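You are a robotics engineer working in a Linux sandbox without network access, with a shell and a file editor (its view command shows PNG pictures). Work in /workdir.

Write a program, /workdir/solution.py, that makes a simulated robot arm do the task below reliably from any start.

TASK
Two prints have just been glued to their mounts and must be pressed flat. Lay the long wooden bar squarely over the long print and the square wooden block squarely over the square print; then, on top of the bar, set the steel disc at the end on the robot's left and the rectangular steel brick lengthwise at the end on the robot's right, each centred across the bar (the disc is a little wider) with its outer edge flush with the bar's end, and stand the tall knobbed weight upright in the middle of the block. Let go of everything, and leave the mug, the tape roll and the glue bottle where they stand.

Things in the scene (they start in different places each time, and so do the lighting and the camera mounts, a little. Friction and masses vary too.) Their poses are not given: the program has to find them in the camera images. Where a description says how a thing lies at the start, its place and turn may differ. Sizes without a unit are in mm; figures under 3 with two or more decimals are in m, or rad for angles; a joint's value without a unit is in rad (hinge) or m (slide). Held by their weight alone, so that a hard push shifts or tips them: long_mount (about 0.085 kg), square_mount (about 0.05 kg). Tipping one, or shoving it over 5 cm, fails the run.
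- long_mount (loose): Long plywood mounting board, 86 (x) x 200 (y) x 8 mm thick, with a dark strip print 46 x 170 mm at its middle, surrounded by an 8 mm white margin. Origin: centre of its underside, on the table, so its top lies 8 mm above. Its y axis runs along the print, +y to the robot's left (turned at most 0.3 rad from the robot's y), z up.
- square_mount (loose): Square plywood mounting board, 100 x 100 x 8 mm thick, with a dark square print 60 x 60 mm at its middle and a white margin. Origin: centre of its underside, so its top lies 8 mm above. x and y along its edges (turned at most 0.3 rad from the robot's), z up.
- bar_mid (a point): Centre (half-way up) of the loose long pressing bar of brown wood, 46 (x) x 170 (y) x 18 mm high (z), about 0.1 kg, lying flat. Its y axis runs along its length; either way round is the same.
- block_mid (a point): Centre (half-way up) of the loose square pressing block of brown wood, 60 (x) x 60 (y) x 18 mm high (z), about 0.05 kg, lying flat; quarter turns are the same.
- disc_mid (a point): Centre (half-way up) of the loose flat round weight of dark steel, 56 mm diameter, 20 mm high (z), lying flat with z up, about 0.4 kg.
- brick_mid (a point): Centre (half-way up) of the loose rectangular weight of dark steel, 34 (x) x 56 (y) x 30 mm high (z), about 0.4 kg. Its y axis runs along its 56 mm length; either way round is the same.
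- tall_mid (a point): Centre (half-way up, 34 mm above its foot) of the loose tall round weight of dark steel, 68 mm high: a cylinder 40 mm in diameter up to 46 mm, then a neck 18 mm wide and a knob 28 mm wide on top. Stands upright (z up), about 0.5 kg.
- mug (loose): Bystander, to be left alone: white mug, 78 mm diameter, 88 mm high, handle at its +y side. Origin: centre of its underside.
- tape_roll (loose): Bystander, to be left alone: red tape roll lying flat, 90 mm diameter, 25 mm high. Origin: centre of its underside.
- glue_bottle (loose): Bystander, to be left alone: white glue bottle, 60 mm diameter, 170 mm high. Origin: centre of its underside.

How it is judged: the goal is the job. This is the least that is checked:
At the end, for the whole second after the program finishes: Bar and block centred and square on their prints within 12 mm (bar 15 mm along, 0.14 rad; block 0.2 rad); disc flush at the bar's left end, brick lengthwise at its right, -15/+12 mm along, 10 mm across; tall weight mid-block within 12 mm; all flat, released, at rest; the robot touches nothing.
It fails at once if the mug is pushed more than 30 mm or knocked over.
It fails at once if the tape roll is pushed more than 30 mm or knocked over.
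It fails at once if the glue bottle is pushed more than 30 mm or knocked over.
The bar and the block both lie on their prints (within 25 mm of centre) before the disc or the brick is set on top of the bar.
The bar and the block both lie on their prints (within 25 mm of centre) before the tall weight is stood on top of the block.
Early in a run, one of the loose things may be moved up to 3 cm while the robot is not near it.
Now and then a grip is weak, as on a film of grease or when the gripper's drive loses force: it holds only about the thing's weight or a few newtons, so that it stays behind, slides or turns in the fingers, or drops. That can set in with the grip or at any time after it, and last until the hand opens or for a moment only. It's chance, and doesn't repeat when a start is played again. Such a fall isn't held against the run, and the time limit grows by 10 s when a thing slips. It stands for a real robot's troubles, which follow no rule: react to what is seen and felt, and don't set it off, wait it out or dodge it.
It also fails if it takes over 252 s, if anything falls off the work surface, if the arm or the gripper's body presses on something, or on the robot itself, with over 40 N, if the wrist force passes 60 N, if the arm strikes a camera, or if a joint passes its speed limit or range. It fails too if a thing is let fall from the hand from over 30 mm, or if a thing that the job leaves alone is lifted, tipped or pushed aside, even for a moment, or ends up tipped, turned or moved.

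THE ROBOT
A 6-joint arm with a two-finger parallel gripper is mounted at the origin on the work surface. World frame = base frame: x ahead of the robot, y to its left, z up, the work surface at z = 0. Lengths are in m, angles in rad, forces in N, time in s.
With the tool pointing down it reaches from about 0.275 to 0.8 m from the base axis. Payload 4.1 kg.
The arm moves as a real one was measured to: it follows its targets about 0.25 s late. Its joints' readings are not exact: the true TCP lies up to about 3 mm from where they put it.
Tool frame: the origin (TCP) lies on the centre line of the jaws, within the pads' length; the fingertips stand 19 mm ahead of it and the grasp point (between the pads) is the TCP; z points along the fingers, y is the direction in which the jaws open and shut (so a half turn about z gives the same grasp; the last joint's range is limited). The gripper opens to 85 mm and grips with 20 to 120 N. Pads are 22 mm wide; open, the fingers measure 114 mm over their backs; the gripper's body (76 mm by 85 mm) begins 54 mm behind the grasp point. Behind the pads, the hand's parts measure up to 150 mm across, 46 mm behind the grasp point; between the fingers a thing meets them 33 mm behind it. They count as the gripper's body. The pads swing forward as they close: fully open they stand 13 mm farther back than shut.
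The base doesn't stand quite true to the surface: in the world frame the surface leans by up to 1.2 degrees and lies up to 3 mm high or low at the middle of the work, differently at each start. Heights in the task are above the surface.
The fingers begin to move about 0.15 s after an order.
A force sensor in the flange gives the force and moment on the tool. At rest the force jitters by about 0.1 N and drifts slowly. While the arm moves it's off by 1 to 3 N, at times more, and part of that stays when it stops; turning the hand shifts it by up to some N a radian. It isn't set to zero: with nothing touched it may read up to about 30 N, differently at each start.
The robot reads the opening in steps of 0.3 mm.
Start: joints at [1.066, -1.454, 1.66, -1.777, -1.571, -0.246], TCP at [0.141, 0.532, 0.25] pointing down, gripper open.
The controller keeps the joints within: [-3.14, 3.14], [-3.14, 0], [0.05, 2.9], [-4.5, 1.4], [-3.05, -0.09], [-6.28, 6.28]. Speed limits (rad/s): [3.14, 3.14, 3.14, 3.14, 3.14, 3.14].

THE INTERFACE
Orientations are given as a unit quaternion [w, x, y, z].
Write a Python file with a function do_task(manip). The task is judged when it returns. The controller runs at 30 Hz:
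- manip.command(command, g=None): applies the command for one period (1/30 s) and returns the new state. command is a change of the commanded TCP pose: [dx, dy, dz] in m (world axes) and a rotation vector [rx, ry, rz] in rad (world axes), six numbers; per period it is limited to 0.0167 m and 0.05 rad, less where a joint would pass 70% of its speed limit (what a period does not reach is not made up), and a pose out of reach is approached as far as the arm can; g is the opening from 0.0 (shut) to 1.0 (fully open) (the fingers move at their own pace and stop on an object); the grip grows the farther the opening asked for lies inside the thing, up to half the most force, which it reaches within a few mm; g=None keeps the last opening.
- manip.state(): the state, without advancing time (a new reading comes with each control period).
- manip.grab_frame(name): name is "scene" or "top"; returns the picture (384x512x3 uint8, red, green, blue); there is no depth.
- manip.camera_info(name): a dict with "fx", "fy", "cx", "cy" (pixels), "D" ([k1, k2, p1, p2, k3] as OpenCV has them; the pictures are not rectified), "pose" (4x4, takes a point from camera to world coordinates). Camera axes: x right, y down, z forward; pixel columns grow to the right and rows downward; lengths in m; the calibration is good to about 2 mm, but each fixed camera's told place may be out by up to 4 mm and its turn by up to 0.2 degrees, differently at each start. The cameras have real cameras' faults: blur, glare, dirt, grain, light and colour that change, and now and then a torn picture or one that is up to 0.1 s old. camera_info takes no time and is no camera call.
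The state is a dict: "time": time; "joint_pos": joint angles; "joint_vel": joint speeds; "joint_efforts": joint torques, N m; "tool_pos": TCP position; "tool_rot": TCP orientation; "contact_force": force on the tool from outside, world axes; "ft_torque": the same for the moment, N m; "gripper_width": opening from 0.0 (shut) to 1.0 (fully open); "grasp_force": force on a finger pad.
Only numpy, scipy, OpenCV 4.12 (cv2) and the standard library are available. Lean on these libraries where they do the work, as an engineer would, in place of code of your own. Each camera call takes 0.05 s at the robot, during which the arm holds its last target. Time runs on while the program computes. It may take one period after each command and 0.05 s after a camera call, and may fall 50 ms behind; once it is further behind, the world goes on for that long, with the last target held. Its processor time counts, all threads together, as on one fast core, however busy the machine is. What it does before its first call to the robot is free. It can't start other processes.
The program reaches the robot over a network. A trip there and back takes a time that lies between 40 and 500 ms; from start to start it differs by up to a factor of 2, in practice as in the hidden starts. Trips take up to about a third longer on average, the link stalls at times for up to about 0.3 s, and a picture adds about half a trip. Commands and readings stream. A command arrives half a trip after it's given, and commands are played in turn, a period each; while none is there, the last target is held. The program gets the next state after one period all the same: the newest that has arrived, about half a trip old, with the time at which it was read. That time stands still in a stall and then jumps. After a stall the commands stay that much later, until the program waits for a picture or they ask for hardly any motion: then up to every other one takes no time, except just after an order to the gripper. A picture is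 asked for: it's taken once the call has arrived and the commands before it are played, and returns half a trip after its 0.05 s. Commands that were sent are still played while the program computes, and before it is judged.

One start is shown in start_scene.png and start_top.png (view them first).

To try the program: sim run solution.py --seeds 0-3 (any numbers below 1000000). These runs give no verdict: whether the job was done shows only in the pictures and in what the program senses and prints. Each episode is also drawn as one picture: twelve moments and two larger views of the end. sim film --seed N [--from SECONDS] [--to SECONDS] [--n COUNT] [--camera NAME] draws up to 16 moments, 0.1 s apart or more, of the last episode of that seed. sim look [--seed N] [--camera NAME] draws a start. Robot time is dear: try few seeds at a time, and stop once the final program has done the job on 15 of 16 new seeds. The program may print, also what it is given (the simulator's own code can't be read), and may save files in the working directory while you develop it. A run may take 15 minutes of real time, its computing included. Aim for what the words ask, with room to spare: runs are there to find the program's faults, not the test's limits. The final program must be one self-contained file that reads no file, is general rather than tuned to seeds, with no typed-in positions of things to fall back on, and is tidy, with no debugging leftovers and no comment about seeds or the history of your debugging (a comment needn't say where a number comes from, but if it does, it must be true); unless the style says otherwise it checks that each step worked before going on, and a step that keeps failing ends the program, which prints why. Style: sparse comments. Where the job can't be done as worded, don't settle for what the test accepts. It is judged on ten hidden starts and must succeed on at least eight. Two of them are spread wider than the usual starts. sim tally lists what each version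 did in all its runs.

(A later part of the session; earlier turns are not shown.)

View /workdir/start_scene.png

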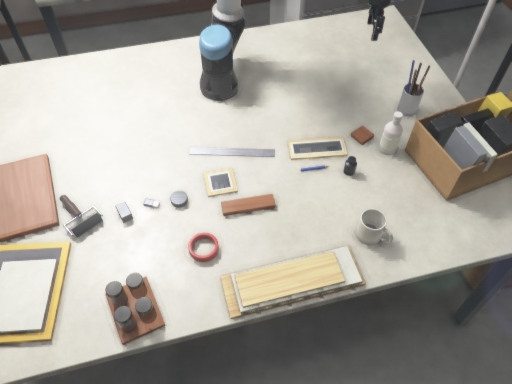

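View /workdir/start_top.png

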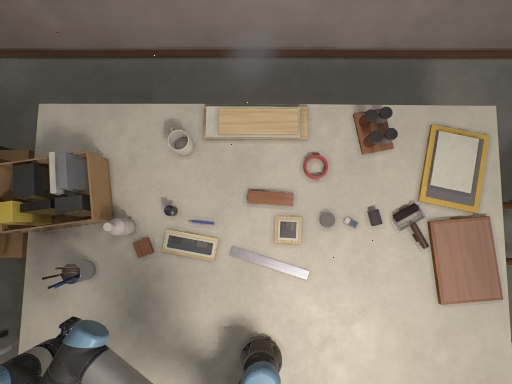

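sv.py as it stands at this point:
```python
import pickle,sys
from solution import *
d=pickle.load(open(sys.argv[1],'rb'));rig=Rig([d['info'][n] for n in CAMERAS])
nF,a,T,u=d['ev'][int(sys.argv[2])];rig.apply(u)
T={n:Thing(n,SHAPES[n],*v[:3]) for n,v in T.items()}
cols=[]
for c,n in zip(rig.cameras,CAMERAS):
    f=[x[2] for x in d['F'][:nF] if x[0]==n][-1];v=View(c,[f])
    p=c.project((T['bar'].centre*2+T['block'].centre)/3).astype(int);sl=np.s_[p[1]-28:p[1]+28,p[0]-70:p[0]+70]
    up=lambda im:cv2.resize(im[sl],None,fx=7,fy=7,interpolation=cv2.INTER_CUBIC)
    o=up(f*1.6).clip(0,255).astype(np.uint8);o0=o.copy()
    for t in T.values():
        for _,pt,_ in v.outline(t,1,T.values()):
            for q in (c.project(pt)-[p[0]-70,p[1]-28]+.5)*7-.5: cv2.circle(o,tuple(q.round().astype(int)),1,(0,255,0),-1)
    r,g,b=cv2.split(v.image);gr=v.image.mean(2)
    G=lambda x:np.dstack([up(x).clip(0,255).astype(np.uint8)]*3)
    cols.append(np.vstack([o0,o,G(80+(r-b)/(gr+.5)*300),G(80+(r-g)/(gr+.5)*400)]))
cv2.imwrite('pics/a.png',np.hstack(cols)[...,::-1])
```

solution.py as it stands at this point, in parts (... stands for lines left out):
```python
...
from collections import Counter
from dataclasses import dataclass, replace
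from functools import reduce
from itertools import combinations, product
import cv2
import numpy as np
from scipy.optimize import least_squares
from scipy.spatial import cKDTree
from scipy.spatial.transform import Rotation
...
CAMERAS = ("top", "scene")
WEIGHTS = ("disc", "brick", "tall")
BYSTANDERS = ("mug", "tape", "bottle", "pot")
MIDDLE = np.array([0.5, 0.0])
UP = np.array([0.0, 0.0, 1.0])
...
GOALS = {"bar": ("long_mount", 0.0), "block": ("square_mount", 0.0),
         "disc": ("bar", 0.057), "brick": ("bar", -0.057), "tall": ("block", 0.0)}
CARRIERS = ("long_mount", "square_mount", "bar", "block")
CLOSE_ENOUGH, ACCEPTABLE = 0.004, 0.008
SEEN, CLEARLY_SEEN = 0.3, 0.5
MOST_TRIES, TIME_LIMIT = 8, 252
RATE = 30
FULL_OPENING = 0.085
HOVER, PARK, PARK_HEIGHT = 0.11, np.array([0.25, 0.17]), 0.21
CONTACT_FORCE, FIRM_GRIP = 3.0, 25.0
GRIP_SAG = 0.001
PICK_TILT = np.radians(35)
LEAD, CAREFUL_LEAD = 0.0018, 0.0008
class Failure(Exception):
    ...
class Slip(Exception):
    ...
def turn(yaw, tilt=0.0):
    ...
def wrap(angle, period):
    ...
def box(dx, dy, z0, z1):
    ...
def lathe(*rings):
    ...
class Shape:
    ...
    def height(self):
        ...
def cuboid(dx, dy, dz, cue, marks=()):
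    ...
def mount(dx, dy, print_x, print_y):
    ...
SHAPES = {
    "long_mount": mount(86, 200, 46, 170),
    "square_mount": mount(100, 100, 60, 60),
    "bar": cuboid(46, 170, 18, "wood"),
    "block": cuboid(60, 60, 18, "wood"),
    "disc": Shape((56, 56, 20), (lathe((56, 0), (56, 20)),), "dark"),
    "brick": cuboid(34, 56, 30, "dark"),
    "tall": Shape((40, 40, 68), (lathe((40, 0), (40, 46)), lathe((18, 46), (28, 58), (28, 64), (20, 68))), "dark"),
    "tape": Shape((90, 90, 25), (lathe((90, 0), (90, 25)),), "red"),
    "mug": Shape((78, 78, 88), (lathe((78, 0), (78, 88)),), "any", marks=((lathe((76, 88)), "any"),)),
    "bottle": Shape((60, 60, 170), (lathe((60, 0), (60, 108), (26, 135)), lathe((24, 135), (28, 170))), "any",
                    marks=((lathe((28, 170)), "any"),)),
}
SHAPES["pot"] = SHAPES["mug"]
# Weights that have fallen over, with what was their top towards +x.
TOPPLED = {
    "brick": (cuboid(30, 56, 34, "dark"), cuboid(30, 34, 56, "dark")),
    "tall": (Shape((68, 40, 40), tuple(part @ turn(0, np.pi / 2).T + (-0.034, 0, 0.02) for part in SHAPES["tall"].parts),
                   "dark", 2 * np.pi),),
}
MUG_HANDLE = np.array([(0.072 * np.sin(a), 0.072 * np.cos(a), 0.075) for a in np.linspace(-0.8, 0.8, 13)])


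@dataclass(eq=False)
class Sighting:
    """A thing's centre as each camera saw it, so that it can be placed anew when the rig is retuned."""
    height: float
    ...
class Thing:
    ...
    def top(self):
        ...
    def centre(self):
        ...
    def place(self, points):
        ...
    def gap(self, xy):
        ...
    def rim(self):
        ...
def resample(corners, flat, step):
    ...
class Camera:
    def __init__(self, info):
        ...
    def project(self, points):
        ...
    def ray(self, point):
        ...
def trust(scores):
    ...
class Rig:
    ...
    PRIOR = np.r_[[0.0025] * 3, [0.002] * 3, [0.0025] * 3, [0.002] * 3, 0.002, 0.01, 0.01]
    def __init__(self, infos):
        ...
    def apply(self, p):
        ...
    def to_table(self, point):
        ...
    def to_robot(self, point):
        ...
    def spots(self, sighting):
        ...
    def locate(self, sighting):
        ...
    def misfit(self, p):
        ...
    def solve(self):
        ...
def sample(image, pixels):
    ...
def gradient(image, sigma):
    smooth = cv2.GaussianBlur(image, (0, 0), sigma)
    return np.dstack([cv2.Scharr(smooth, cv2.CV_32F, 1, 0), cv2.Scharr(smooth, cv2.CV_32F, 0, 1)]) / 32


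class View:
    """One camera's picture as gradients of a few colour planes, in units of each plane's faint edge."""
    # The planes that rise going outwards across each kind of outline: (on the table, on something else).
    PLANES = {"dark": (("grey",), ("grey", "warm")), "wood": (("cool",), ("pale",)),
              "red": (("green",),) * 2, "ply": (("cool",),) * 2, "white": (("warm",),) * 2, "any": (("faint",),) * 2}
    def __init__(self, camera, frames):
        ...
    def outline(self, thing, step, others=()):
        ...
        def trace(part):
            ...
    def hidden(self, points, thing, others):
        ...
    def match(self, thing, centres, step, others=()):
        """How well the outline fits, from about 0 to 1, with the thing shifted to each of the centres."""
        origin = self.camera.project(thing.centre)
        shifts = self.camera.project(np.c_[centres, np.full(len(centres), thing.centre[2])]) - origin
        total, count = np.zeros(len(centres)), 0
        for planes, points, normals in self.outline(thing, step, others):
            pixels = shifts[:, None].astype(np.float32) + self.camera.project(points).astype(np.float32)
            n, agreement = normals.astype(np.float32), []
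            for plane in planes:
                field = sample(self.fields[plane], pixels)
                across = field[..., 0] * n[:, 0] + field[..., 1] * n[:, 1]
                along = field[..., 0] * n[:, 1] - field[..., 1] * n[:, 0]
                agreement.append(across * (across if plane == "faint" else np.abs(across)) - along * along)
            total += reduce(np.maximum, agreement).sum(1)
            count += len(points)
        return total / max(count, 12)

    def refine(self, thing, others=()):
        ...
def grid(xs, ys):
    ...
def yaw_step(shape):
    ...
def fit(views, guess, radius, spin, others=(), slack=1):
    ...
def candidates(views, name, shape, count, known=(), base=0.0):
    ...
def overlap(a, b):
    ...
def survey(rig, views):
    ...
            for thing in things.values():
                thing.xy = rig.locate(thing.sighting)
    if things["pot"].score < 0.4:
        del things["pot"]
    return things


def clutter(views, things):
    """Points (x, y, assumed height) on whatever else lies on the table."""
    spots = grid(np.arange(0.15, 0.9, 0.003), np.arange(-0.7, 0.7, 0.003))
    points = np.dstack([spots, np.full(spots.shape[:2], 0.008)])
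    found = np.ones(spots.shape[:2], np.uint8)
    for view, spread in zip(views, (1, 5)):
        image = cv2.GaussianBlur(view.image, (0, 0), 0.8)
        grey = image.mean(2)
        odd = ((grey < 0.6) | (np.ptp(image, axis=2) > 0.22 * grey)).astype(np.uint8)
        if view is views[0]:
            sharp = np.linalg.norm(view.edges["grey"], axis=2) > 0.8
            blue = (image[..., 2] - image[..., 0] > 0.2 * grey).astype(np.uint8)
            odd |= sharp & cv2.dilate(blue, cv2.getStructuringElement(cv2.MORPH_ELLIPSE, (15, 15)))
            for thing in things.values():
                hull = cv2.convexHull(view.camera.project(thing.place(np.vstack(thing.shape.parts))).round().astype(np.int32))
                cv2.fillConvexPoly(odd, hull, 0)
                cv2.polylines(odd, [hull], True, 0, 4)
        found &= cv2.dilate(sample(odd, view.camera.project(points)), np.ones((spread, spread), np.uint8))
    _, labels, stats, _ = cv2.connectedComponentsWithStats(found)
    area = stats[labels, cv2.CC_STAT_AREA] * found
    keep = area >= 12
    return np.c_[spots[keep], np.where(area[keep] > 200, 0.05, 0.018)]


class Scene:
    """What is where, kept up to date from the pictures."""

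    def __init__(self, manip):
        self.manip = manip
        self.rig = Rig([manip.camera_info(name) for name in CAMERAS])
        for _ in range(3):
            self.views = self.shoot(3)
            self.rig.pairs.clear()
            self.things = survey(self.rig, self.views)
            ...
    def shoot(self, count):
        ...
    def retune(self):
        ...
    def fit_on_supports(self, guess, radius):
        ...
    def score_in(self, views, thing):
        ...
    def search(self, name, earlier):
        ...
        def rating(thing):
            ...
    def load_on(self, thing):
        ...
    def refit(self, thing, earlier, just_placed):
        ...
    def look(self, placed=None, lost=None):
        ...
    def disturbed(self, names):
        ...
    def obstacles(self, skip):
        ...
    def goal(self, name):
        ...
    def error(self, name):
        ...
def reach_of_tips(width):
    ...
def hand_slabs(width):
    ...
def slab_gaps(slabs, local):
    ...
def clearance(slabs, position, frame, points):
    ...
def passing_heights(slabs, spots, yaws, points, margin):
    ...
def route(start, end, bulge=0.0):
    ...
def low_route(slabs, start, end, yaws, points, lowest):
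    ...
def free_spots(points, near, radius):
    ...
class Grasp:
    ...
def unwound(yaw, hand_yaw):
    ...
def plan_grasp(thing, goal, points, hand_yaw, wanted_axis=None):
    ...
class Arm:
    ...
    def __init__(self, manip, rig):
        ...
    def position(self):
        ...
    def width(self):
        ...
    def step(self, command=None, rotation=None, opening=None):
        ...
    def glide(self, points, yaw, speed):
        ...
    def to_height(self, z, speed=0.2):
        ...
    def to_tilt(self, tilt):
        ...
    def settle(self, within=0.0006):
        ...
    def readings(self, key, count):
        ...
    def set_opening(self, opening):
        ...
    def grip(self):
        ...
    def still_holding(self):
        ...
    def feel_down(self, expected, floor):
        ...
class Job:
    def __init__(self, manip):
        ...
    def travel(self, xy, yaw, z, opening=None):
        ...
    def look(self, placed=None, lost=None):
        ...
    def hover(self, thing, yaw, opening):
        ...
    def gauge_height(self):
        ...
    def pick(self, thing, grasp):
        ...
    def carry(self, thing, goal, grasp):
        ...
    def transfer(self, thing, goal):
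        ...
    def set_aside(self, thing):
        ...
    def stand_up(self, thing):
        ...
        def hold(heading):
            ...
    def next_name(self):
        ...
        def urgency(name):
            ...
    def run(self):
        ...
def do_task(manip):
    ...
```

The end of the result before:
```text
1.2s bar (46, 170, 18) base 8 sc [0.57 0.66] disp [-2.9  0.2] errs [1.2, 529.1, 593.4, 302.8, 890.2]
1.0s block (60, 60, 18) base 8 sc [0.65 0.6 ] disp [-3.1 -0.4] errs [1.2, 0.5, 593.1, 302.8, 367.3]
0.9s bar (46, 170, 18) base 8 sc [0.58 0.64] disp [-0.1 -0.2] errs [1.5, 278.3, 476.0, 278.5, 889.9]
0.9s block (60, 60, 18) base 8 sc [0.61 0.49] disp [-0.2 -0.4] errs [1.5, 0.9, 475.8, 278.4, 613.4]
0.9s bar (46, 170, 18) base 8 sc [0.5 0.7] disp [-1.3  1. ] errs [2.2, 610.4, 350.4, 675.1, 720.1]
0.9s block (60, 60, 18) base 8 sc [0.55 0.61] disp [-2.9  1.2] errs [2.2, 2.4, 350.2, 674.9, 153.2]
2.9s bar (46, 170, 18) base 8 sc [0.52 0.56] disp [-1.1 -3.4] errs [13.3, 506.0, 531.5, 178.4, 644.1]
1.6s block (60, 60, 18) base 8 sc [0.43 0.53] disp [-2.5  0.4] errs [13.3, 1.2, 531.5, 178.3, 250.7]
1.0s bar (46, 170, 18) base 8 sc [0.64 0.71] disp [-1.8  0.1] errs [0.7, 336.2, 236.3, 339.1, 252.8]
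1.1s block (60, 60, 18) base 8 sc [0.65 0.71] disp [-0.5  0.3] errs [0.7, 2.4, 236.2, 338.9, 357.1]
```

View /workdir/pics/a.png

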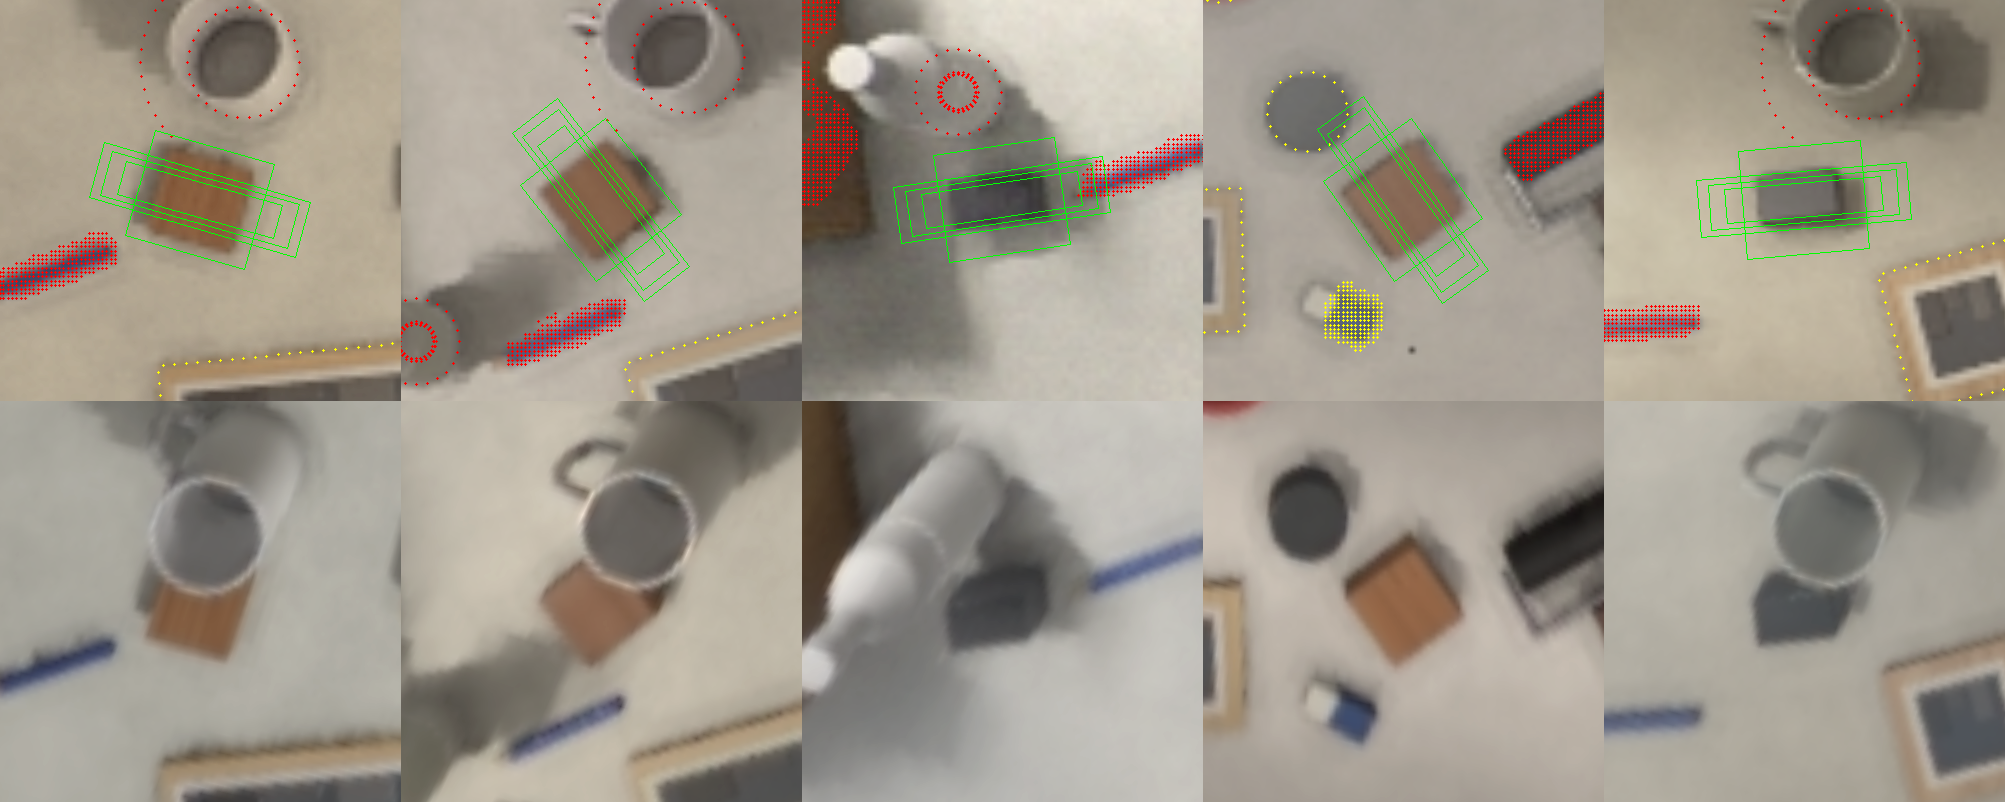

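```bash
cd /workdir; export OMP_NUM_THREADS=1; cat > cue.py <<'E'
import pickle,glob
from solution import *
cases=[]
for p in sorted(glob.glob('runs/*.pkl')):
    d=pickle.load(open(p,'rb'))
    for nF,a,T,u in d['ev']:
        if a[0] in('bar','block') and T[a[0]][2]>0:
            rig=Rig([d['info'][n] for n in CAMERAS]);rig.apply(u)
            T={n:Thing(n,SHAPES[n],*v[:3]) for n,v in T.items()}
            cases.append((rig,[View(c,[[x[2] for x in d['F'][:nF] if x[0]==n][-1]]) for c,n in zip(rig.cameras,CAMERAS)],T,a[0]))
for planes,w in [(("cool","pale"),(1,0,.25,.035)),(("pale",),(1,0,.25,.035)),(("pale",),(1,0,.5,.06)),(("pale",),(1,.5,.5,.08)),(("pale",),(1,.5,1,.12)),(("pale",),(1,1,.5,.1)),(("pale",),(1,1,1,.15)),(("pale",),(0,0,1,.08))]:
    View.PLANES['wood']=(('cool',),planes);o=[]
    for rig,views,T,n in cases:
        for v in views:
            e=(w[0]*v.edges['green']*.05+w[1]*v.edges['cool']*.025+w[2]*v.edges['grey']*.06)/w[3];v.edges['pale']=e;v.fields['pale']=e/np.sqrt((e**2).sum(2,keepdims=True)+1)
        t=fit(views,T[n],0.018,0.3,T.values());a=np.arange(-.03,.0301,.002);C=grid(a,a).reshape(-1,2)
        m=sum(v.match(t,C+s,1.0,T.values()) for v,s in zip(views,rig.spots(t.sighting)))/2
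        o.append((t.score,m.max()-m[np.linalg.norm(C,axis=1)>.009].max(),*np.diff(rig.spots(t.sighting),axis=0)[0]*1000,np.linalg.norm(t.xy-T[n].xy)*1000))
    o=np.array(o);print(planes,w,'score %.2f min %.2f margin %.2f min %.2f disp'%(o[:,0].mean(),o[:,0].min(),o[:,1].mean(),o[:,1].min()),o[:,2:4].mean(0).round(1),o[:,2:4].std(0).round(1),o[:,4].max().round(1))
E
python3 cue.py
```

```text
('cool', 'pale') (1, 0, 0.25, 0.035) score 0.69 min 0.56 margin 0.17 min 0.09 disp [-2.5  0.9] [1.  1.3] 0.3
('pale',) (1, 0, 0.25, 0.035) score 0.59 min 0.46 margin 0.18 min 0.07 disp [-1.4  1.3] [1.3 3.3] 5.4
('pale',) (1, 0, 0.5, 0.06) score 0.51 min 0.40 margin 0.15 min 0.06 disp [-1.2  1.2] [1.3 3.2] 5.5
('pale',) (1, 0.5, 0.5, 0.08) score 0.51 min 0.39 margin 0.15 min 0.06 disp [-1.6  1.3] [1.3 3.2] 5.4
('pale',) (1, 0.5, 1, 0.12) score 0.49 min 0.38 margin 0.14 min 0.05 disp [-1.3  1.2] [1.3 3.2] 5.5
('pale',) (1, 1, 0.5, 0.1) score 0.52 min 0.39 margin 0.15 min 0.06 disp [-2.1  0.3] [1.  0.8] 0.8
('pale',) (1, 1, 1, 0.15) score 0.46 min 0.35 margin 0.13 min 0.06 disp [-1.6  1.2] [1.3 3.2] 5.4
('pale',) (0, 0, 1, 0.08) score 0.44 min 0.35 margin 0.11 min 0.02 disp [-0.7  1. ] [1.4 3.1] 5.4
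```

```bash
cd /workdir; sed -i 's/f\*1.6/f*1.2/; s/(T\[.bar.\].centre\*2+T\[.block.\].centre)\/3/T[sys.argv[3]].centre/' sv.py; sed -i 's/(("cool",), ("pale",))/(("cool",), ("cool", "pale"))/' solution.py; python3 sv.py runs/61841.pkl 0 bar
```

View /workdir/pics/a.png

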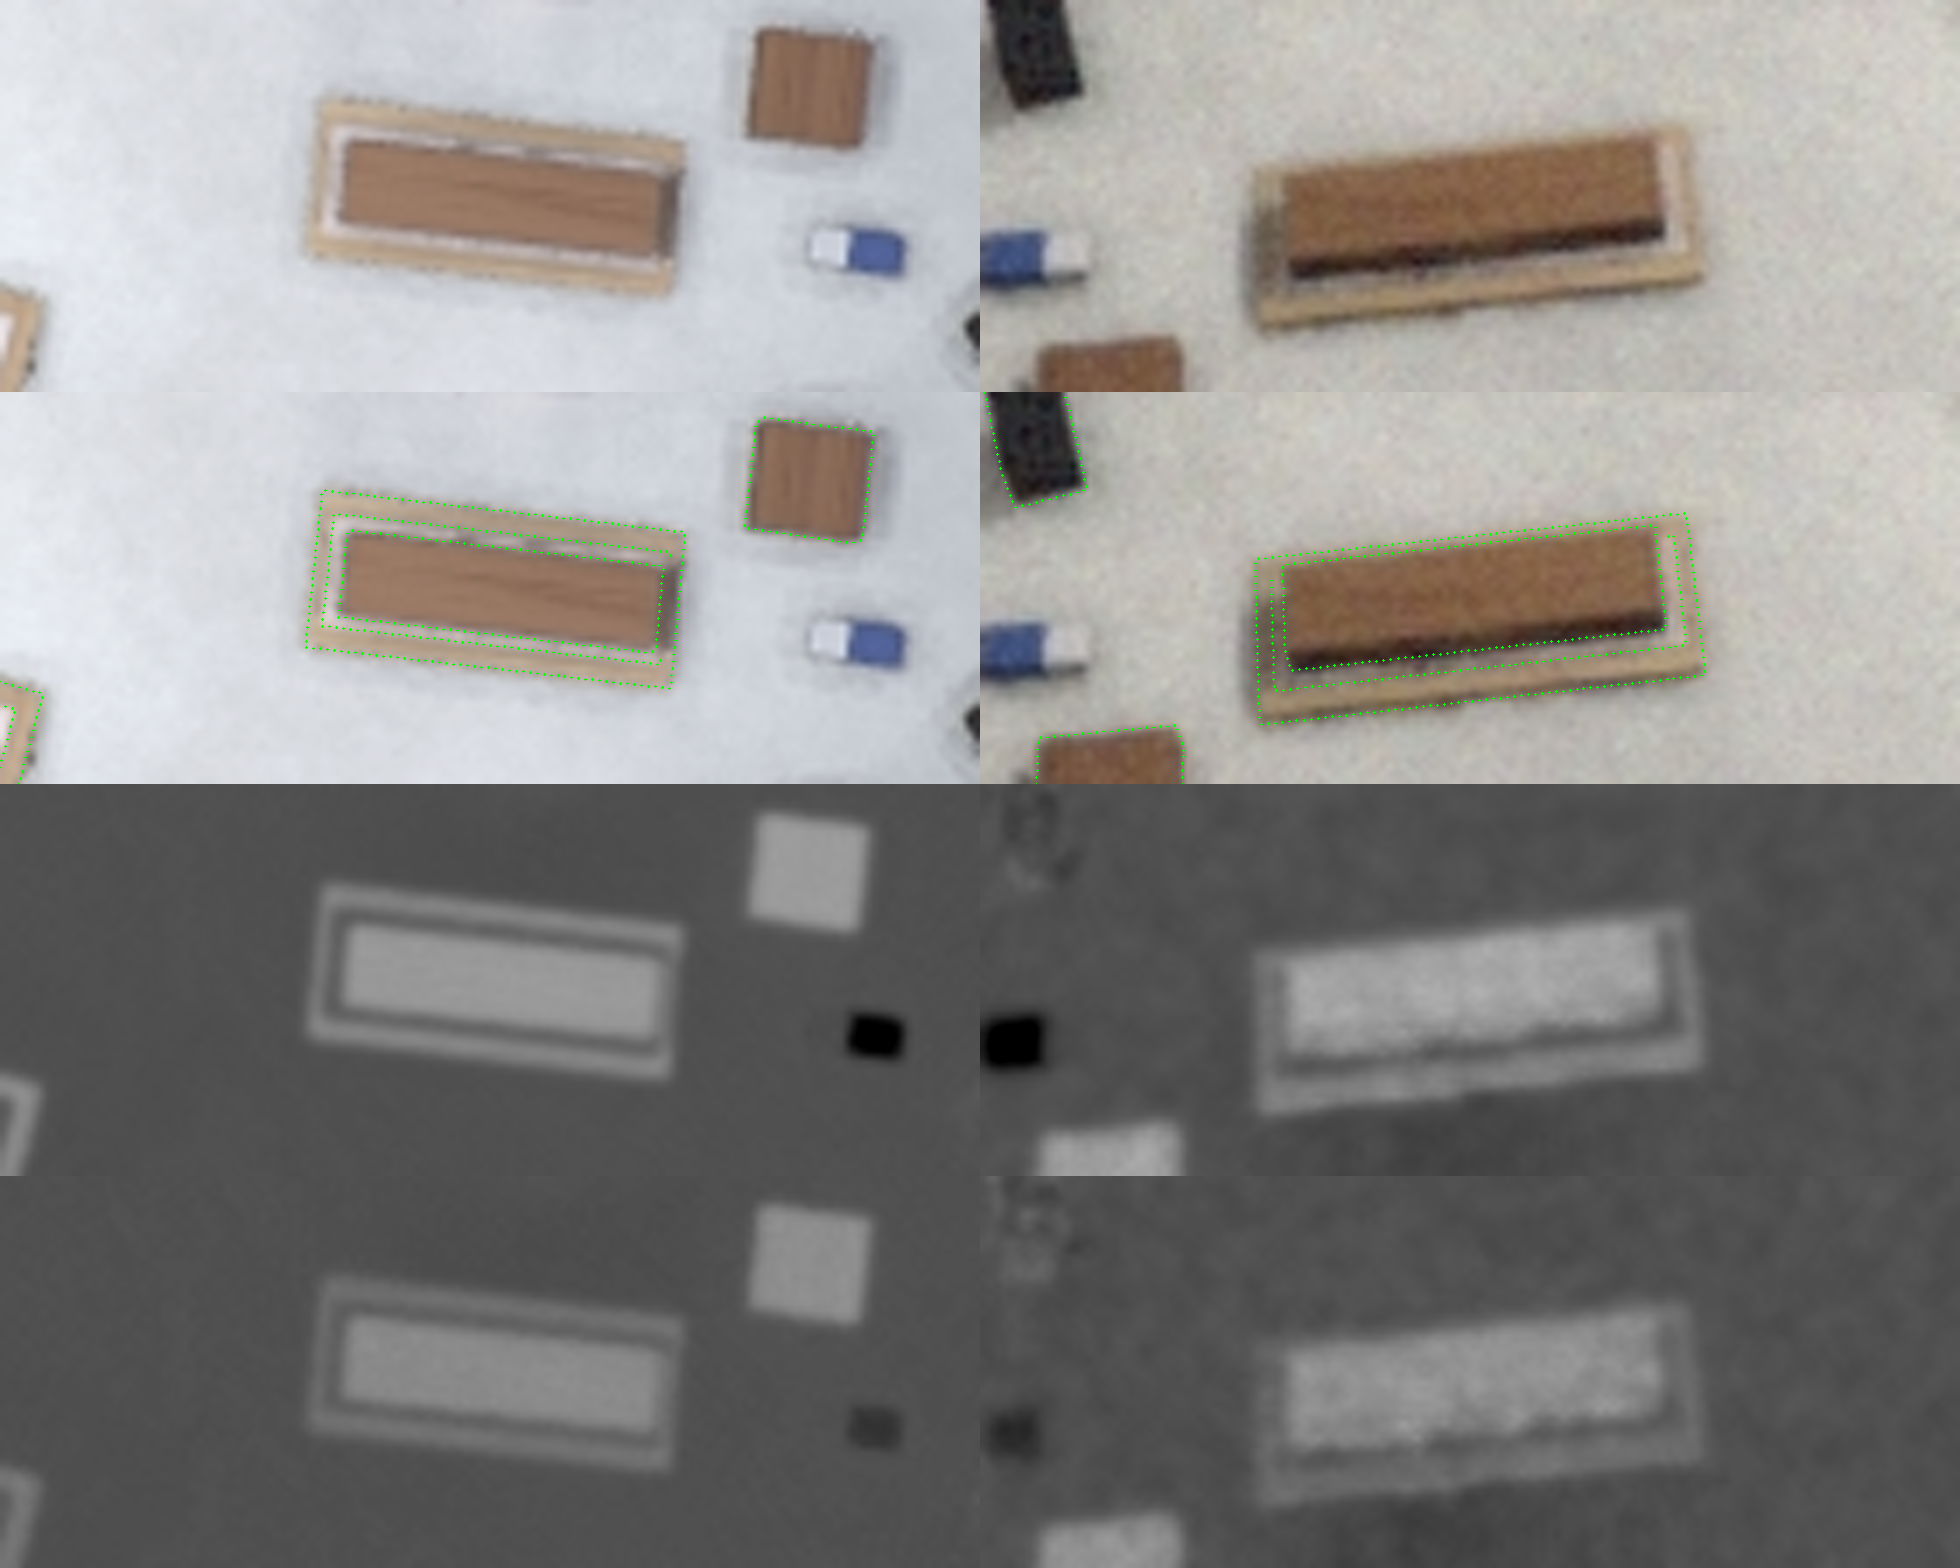

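```bash
cd /workdir; export OMP_NUM_THREADS=1; python3 - <<'E'
s=open('solution.py').read()
def rep(a,b):
    global s
    assert s.count(a)==1,(s.count(a),a)
    s=s.replace(a,b)
rep('''            total += reduce(np.maximum, agreement).sum(1)
''','''            weights = 1 / ((n @ n.T) ** 2).mean(1)  # Short sides count as much as long ones.
            total += reduce(np.maximum, agreement) @ (weights / weights.mean())
''')
rep("(0.072 * np.sin(a), 0.072 * np.cos(a), 0.075) for a in np.linspace(-0.8, 0.8, 13)","(0.07 * np.sin(a), 0.07 * np.cos(a), 0.068) for a in np.linspace(-0.65, 0.65, 13)")
i=s.index("def clutter");j=s.index("class Scene")
s=s[:i]+'''def clutter(views, things):
    """Points (x, y, assumed height) on whatever else lies on the table."""
    spots = grid(np.arange(0.15, 0.9, 0.003), np.arange(-0.7, 0.7, 0.003))
    points = np.dstack([spots, np.full(spots.shape[:2], 0.008)])
    top = views[0]
    unknown = np.ones(top.image.shape[:2], np.uint8)
    for thing in things.values():
        hull = cv2.convexHull(top.camera.project(thing.place(np.vstack(thing.shape.parts))).round().astype(np.int32))
        cv2.fillConvexPoly(unknown, hull, 0)
        cv2.polylines(unknown, [hull], True, 0, 4)

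    def on_table(view, mask, spread=1):
        return cv2.dilate(sample(mask.astype(np.uint8), view.camera.project(points)), np.ones((spread, spread), np.uint8))

    found = unknown = on_table(top, unknown)
    for view, spread in zip(views, (1, 5)):
        image = cv2.GaussianBlur(view.image, (0, 0), 0.8)
        grey = image.mean(2)
        found = found & on_table(view, (grey < 0.6) | (np.ptp(image, axis=2) > 0.22 * grey), spread)
    _, labels, stats, _ = cv2.connectedComponentsWithStats(found)
    area = stats[labels, cv2.CC_STAT_AREA] * found
    # Pale parts of small things show only as edges beside the rest.
    beside = cv2.dilate((area >= 12).astype(np.uint8), cv2.getStructuringElement(cv2.MORPH_ELLIPSE, (15, 15)))
    edges = beside & unknown & on_table(top, np.linalg.norm(top.edges["grey"], axis=2) > 0.8)
    keep = (area >= 12) | (edges > 0)
    return np.c_[spots[keep], np.where(area[keep] > 250, 0.05, 0.016)]


'''+s[j:]
open('solution.py','w').write(s)
E
sed -i 's/^for planes,w in .*/for planes,w in [(("cool","pale"),(1,0,.25,.035)),(("pale",),(1,0,.25,.035)),(("pale",),(1,0,.1,.035)),(("pale",),(1,.5,.1,.05)),(("pale",),(1,.5,.25,.06)),(("pale",),(1,1,.25,.08)),(("pale",),(1,.3,.15,.03))]:/' cue.py; python3 cue.py; python3 tv.py | sort -n | awk '{printf "%s %s |",$1,$2; for(i=3;i<=12;i++)printf " %s",$i; printf " |"; for(i=NF-4;i<=NF;i++)printf " %s",$i; print ""}'
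```

View /workdir/pics/t2.png

```text
('cool', 'pale') (1, 0, 0.25, 0.035) score 0.67 min 0.56 margin 0.22 min 0.16 disp [-2.5  0.9] [1.  1.3] 0.3
('pale',) (1, 0, 0.25, 0.035) score 0.56 min 0.39 margin 0.23 min 0.14 disp [-1.4  1.3] [1.3 3.3] 4.9
('pale',) (1, 0, 0.1, 0.035) score 0.48 min 0.37 margin 0.21 min 0.12 disp [-1.9  0.5] [1.1 0.8] 0.5
('pale',) (1, 0.5, 0.1, 0.05) score 0.51 min 0.41 margin 0.21 min 0.14 disp [-2.5  0.8] [1.  1.3] 0.3
('pale',) (1, 0.5, 0.25, 0.06) score 0.52 min 0.41 margin 0.20 min 0.12 disp [-2.1  0.4] [1.  0.8] 0.6
('pale',) (1, 1, 0.25, 0.08) score 0.51 min 0.40 margin 0.19 min 0.13 disp [-2.4  0.6] [1. 1.] 0.4
('pale',) (1, 0.3, 0.15, 0.03) score 0.66 min 0.56 margin 0.26 min 0.17 disp [-2.2  0.6] [1.1 0.9] 0.4
0 7.8s | 0.65 0.69 0.81 0.80 0.81 0.54 0.86 0.76 0.56 0.60 | 99/19 48/19 99/38 12/38 86/37
1 8.1s | 0.69 0.70 0.77 0.76 0.87 0.78 0.72 0.81 0.57 0.75 | 99/19 99/19 37/38 28/37 24/37
2 7.1s | 0.66 0.71 0.76 0.73 0.66 0.74 0.84 0.77 0.41 0.63 | 74/19 16/31 46/38 20/37 43/37
3 7.3s | 0.58 0.71 0.63 0.58 0.65 0.73 0.85 0.80 0.57 0.67 | 99/19 32/19 57/38 15/37 94/37
4 6.6s | 0.66 0.72 0.77 0.75 0.77 0.76 0.57 0.78 0.55 0.56 | 57/19 33/38 99/38 44/37 36/37
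5 7.0s | 0.63 0.64 0.76 0.76 0.68 0.75 0.86 0.73 0.43 0.53 | 76/19 35/19 42/38 34/37 23/37
6 7.4s | 0.64 0.64 0.77 0.77 0.82 0.80 0.84 0.74 0.61 0.66 | 95/19 18/28 39/38 18/38 53/37
7 7.1s | 0.68 0.74 0.73 0.76 0.88 0.76 0.79 0.81 0.60 0.63 | 93/19 51/19 26/38 14/37 67/37
100 7.1s | 0.68 0.72 0.73 0.60 0.86 0.57 0.79 0.75 0.44 0.67 | 52/19 39/19 35/38 62/37 67/37
101 7.2s | 0.64 0.70 0.80 0.76 0.78 0.62 0.86 0.76 0.65 0.64 | 57/19 36/30 66/38 26/37 40/37
102 7.3s | 0.71 0.72 0.83 0.83 0.89 0.66 0.82 0.65 0.61 0.49 | 62/19 42/19 47/38 65/37 61/37
103 7.7s | 0.69 0.73 0.77 0.77 0.73 0.73 0.79 0.76 0.62 0.65 | 70/19 42/42 75/38 40/37 43/37
104 7.5s | 0.67 0.74 0.81 0.80 0.81 0.76 0.81 0.72 0.52 0.58 | 19/19 59/19 44/38 74/37 45/37
105 7.8s | 0.69 0.71 0.78 0.77 0.89 0.70 0.80 0.82 0.38 0.51 | 77/19 22/19 60/38 40/37 40/37
106 8.3s | 0.68 0.71 0.81 0.79 0.57 0.63 0.87 0.77 0.56 0.52 | 85/19 76/19 39/38 11/49 47/37
107 8.0s | 0.66 0.67 0.79 0.77 0.85 0.79 0.85 0.69 0.42 0.69 | 72/19 41/19 25/38 23/57 92/37
108 8.3s | 0.66 0.75 0.75 0.73 0.85 0.77 0.77 0.79 0.46 0.59 | 46/19 47/19 99/38 28/38 67/37
109 8.6s | 0.66 0.75 0.79 0.77 0.77 0.75 0.75 0.70 0.66 0.61 | 72/19 69/19 72/38 19/37 54/37
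110 8.2s | 0.65 0.75 0.79 0.78 0.87 0.71 0.76 0.71 0.59 0.63 | 45/19 44/19 41/49 48/37 45/37
111 8.2s | 0.70 0.74 0.80 0.61 0.87 0.71 0.71 0.77 0.47 0.55 | 73/19 6/19 99/38 36/37 99/37
112 7.9s | 0.63 0.73 0.82 0.81 0.88 0.72 0.81 0.81 0.53 0.66 | 36/19 31/19 39/38 14/37 55/37
113 8.5s | 0.64 0.60 0.79 0.76 0.85 0.60 0.74 0.73 0.46 0.66 | 99/19 84/19 79/38 37/37 46/37
114 7.4s | 0.65 0.70 0.78 0.77 0.82 0.66 0.88 0.75 0.61 0.70 | 70/19 38/19 63/38 32/37 99/37
115 8.6s | 0.56 0.61 0.65 0.69 0.85 0.76 0.78 0.69 0.50 0.60 | 99/19 51/19 33/42 74/37 99/37
116 7.3s | 0.59 0.70 0.78 0.77 0.79 0.67 0.79 0.64 0.65 0.46 | 81/19 5/28 41/38 49/37 99/37
117 7.2s | 0.70 0.75 0.80 0.79 0.85 0.79 0.79 0.72 0.64 0.44 | 21/19 31/19 45/38 31/37 40/37
118 7.5s | 0.66 0.50 0.80 0.78 0.86 0.61 0.69 0.80 0.57 0.55 | 48/19 30/19 45/38 26/37 17/37
119 6.9s | 0.69 0.66 0.76 0.75 0.87 0.59 0.75 0.74 0.67 0.70 | 32/19 79/19 26/38 23/37 92/37
120 7.9s | 0.64 0.62 0.72 0.67 0.61 0.65 0.83 0.72 0.40 0.68 | 99/19 41/19 40/38 41/37 99/37
121 9.0s | 0.69 0.73 0.81 0.77 0.87 0.76 0.72 0.81 0.56 0.62 | 94/19 50/19 88/38 21/37 37/37
122 6.9s | 0.65 0.76 0.72 0.71 0.72 0.74 0.87 0.80 0.40 0.72 | 69/19 39/19 42/38 17/37 69/37
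123 8.1s | 0.56 0.67 0.64 0.50 0.78 0.76 0.78 0.71 0.56 0.64 | 99/19 50/19 30/38 31/37 63/37
124 7.8s | 0.67 0.74 0.78 0.73 0.80 0.75 0.85 0.75 0.45 0.59 | 92/19 42/19 43/38 24/37 99/37
125 7.2s | 0.67 0.73 0.74 0.65 0.71 0.75 0.84 0.74 0.56 0.68 | 35/19 93/19 48/38 31/38 99/37
126 7.2s | 0.65 0.72 0.79 0.80 0.84 0.73 0.85 0.76 0.58 0.70 | 37/19 52/19 41/38 54/37 45/37
127 8.8s | 0.66 0.70 0.70 0.72 0.83 0.75 0.84 0.69 0.50 0.59 | 92/19 41/19 40/42 25/37 39/37
128 6.8s | 0.60 0.69 0.79 0.79 0.58 0.75 0.72 0.67 0.48 0.65 | 99/19 42/19 48/38 55/37 99/37
129 8.4s | 0.65 0.73 0.79 0.80 0.53 0.61 0.83 0.71 0.42 0.60 | 68/19 31/19 17/38 74/37 99/37
130 7.4s | 0.66 0.66 0.74 0.76 0.72 0.62 0.86 0.76 0.35 0.67 | 74/19 41/38 55/38 19/38 70/37
131 6.4s | 0.67 0.72 0.82 0.79 0.69 0.70 0.86 0.70 0.40 0.70 | 53/19 36/19 61/38 27/37 99/37
132 8.4s | 0.66 0.72 0.76 0.72 0.88 0.57 0.87 0.77 0.44 0.69 | 55/19 81/19 41/38 15/38 69/37
133 7.0s | 0.68 0.74 0.80 0.79 0.71 0.65 0.87 0.78 0.53 0.70 | 71/19 33/19 31/38 74/37 40/37
134 7.9s | 0.66 0.71 0.79 0.76 0.79 0.67 0.86 0.75 0.61 0.52 | 97/19 83/19 23/38 30/37 67/37
135 8.8s | 0.64 0.73 0.77 0.64 0.87 0.77 0.66 0.81 0.45 0.55 | 84/19 19/38 41/38 18/38 23/37
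136 6.4s | 0.63 0.70 0.81 0.72 0.80 0.77 0.76 0.77 0.51 0.67 | 81/19 48/19 61/38 18/37 43/37
137 8.2s | 0.62 0.71 0.78 0.77 0.86 0.79 0.84 0.74 0.55 0.61 | 28/19 43/19 40/38 36/37 66/37
138 8.9s | 0.61 0.74 0.75 0.82 0.70 0.60 0.89 0.80 0.43 0.73 | 69/19 50/19 41/38 10/42 41/37
139 6.9s | 0.63 0.71 0.79 0.81 0.87 0.79 0.83 0.56 0.40 0.71 | 93/19 21/28 50/38 74/37 99/37
```

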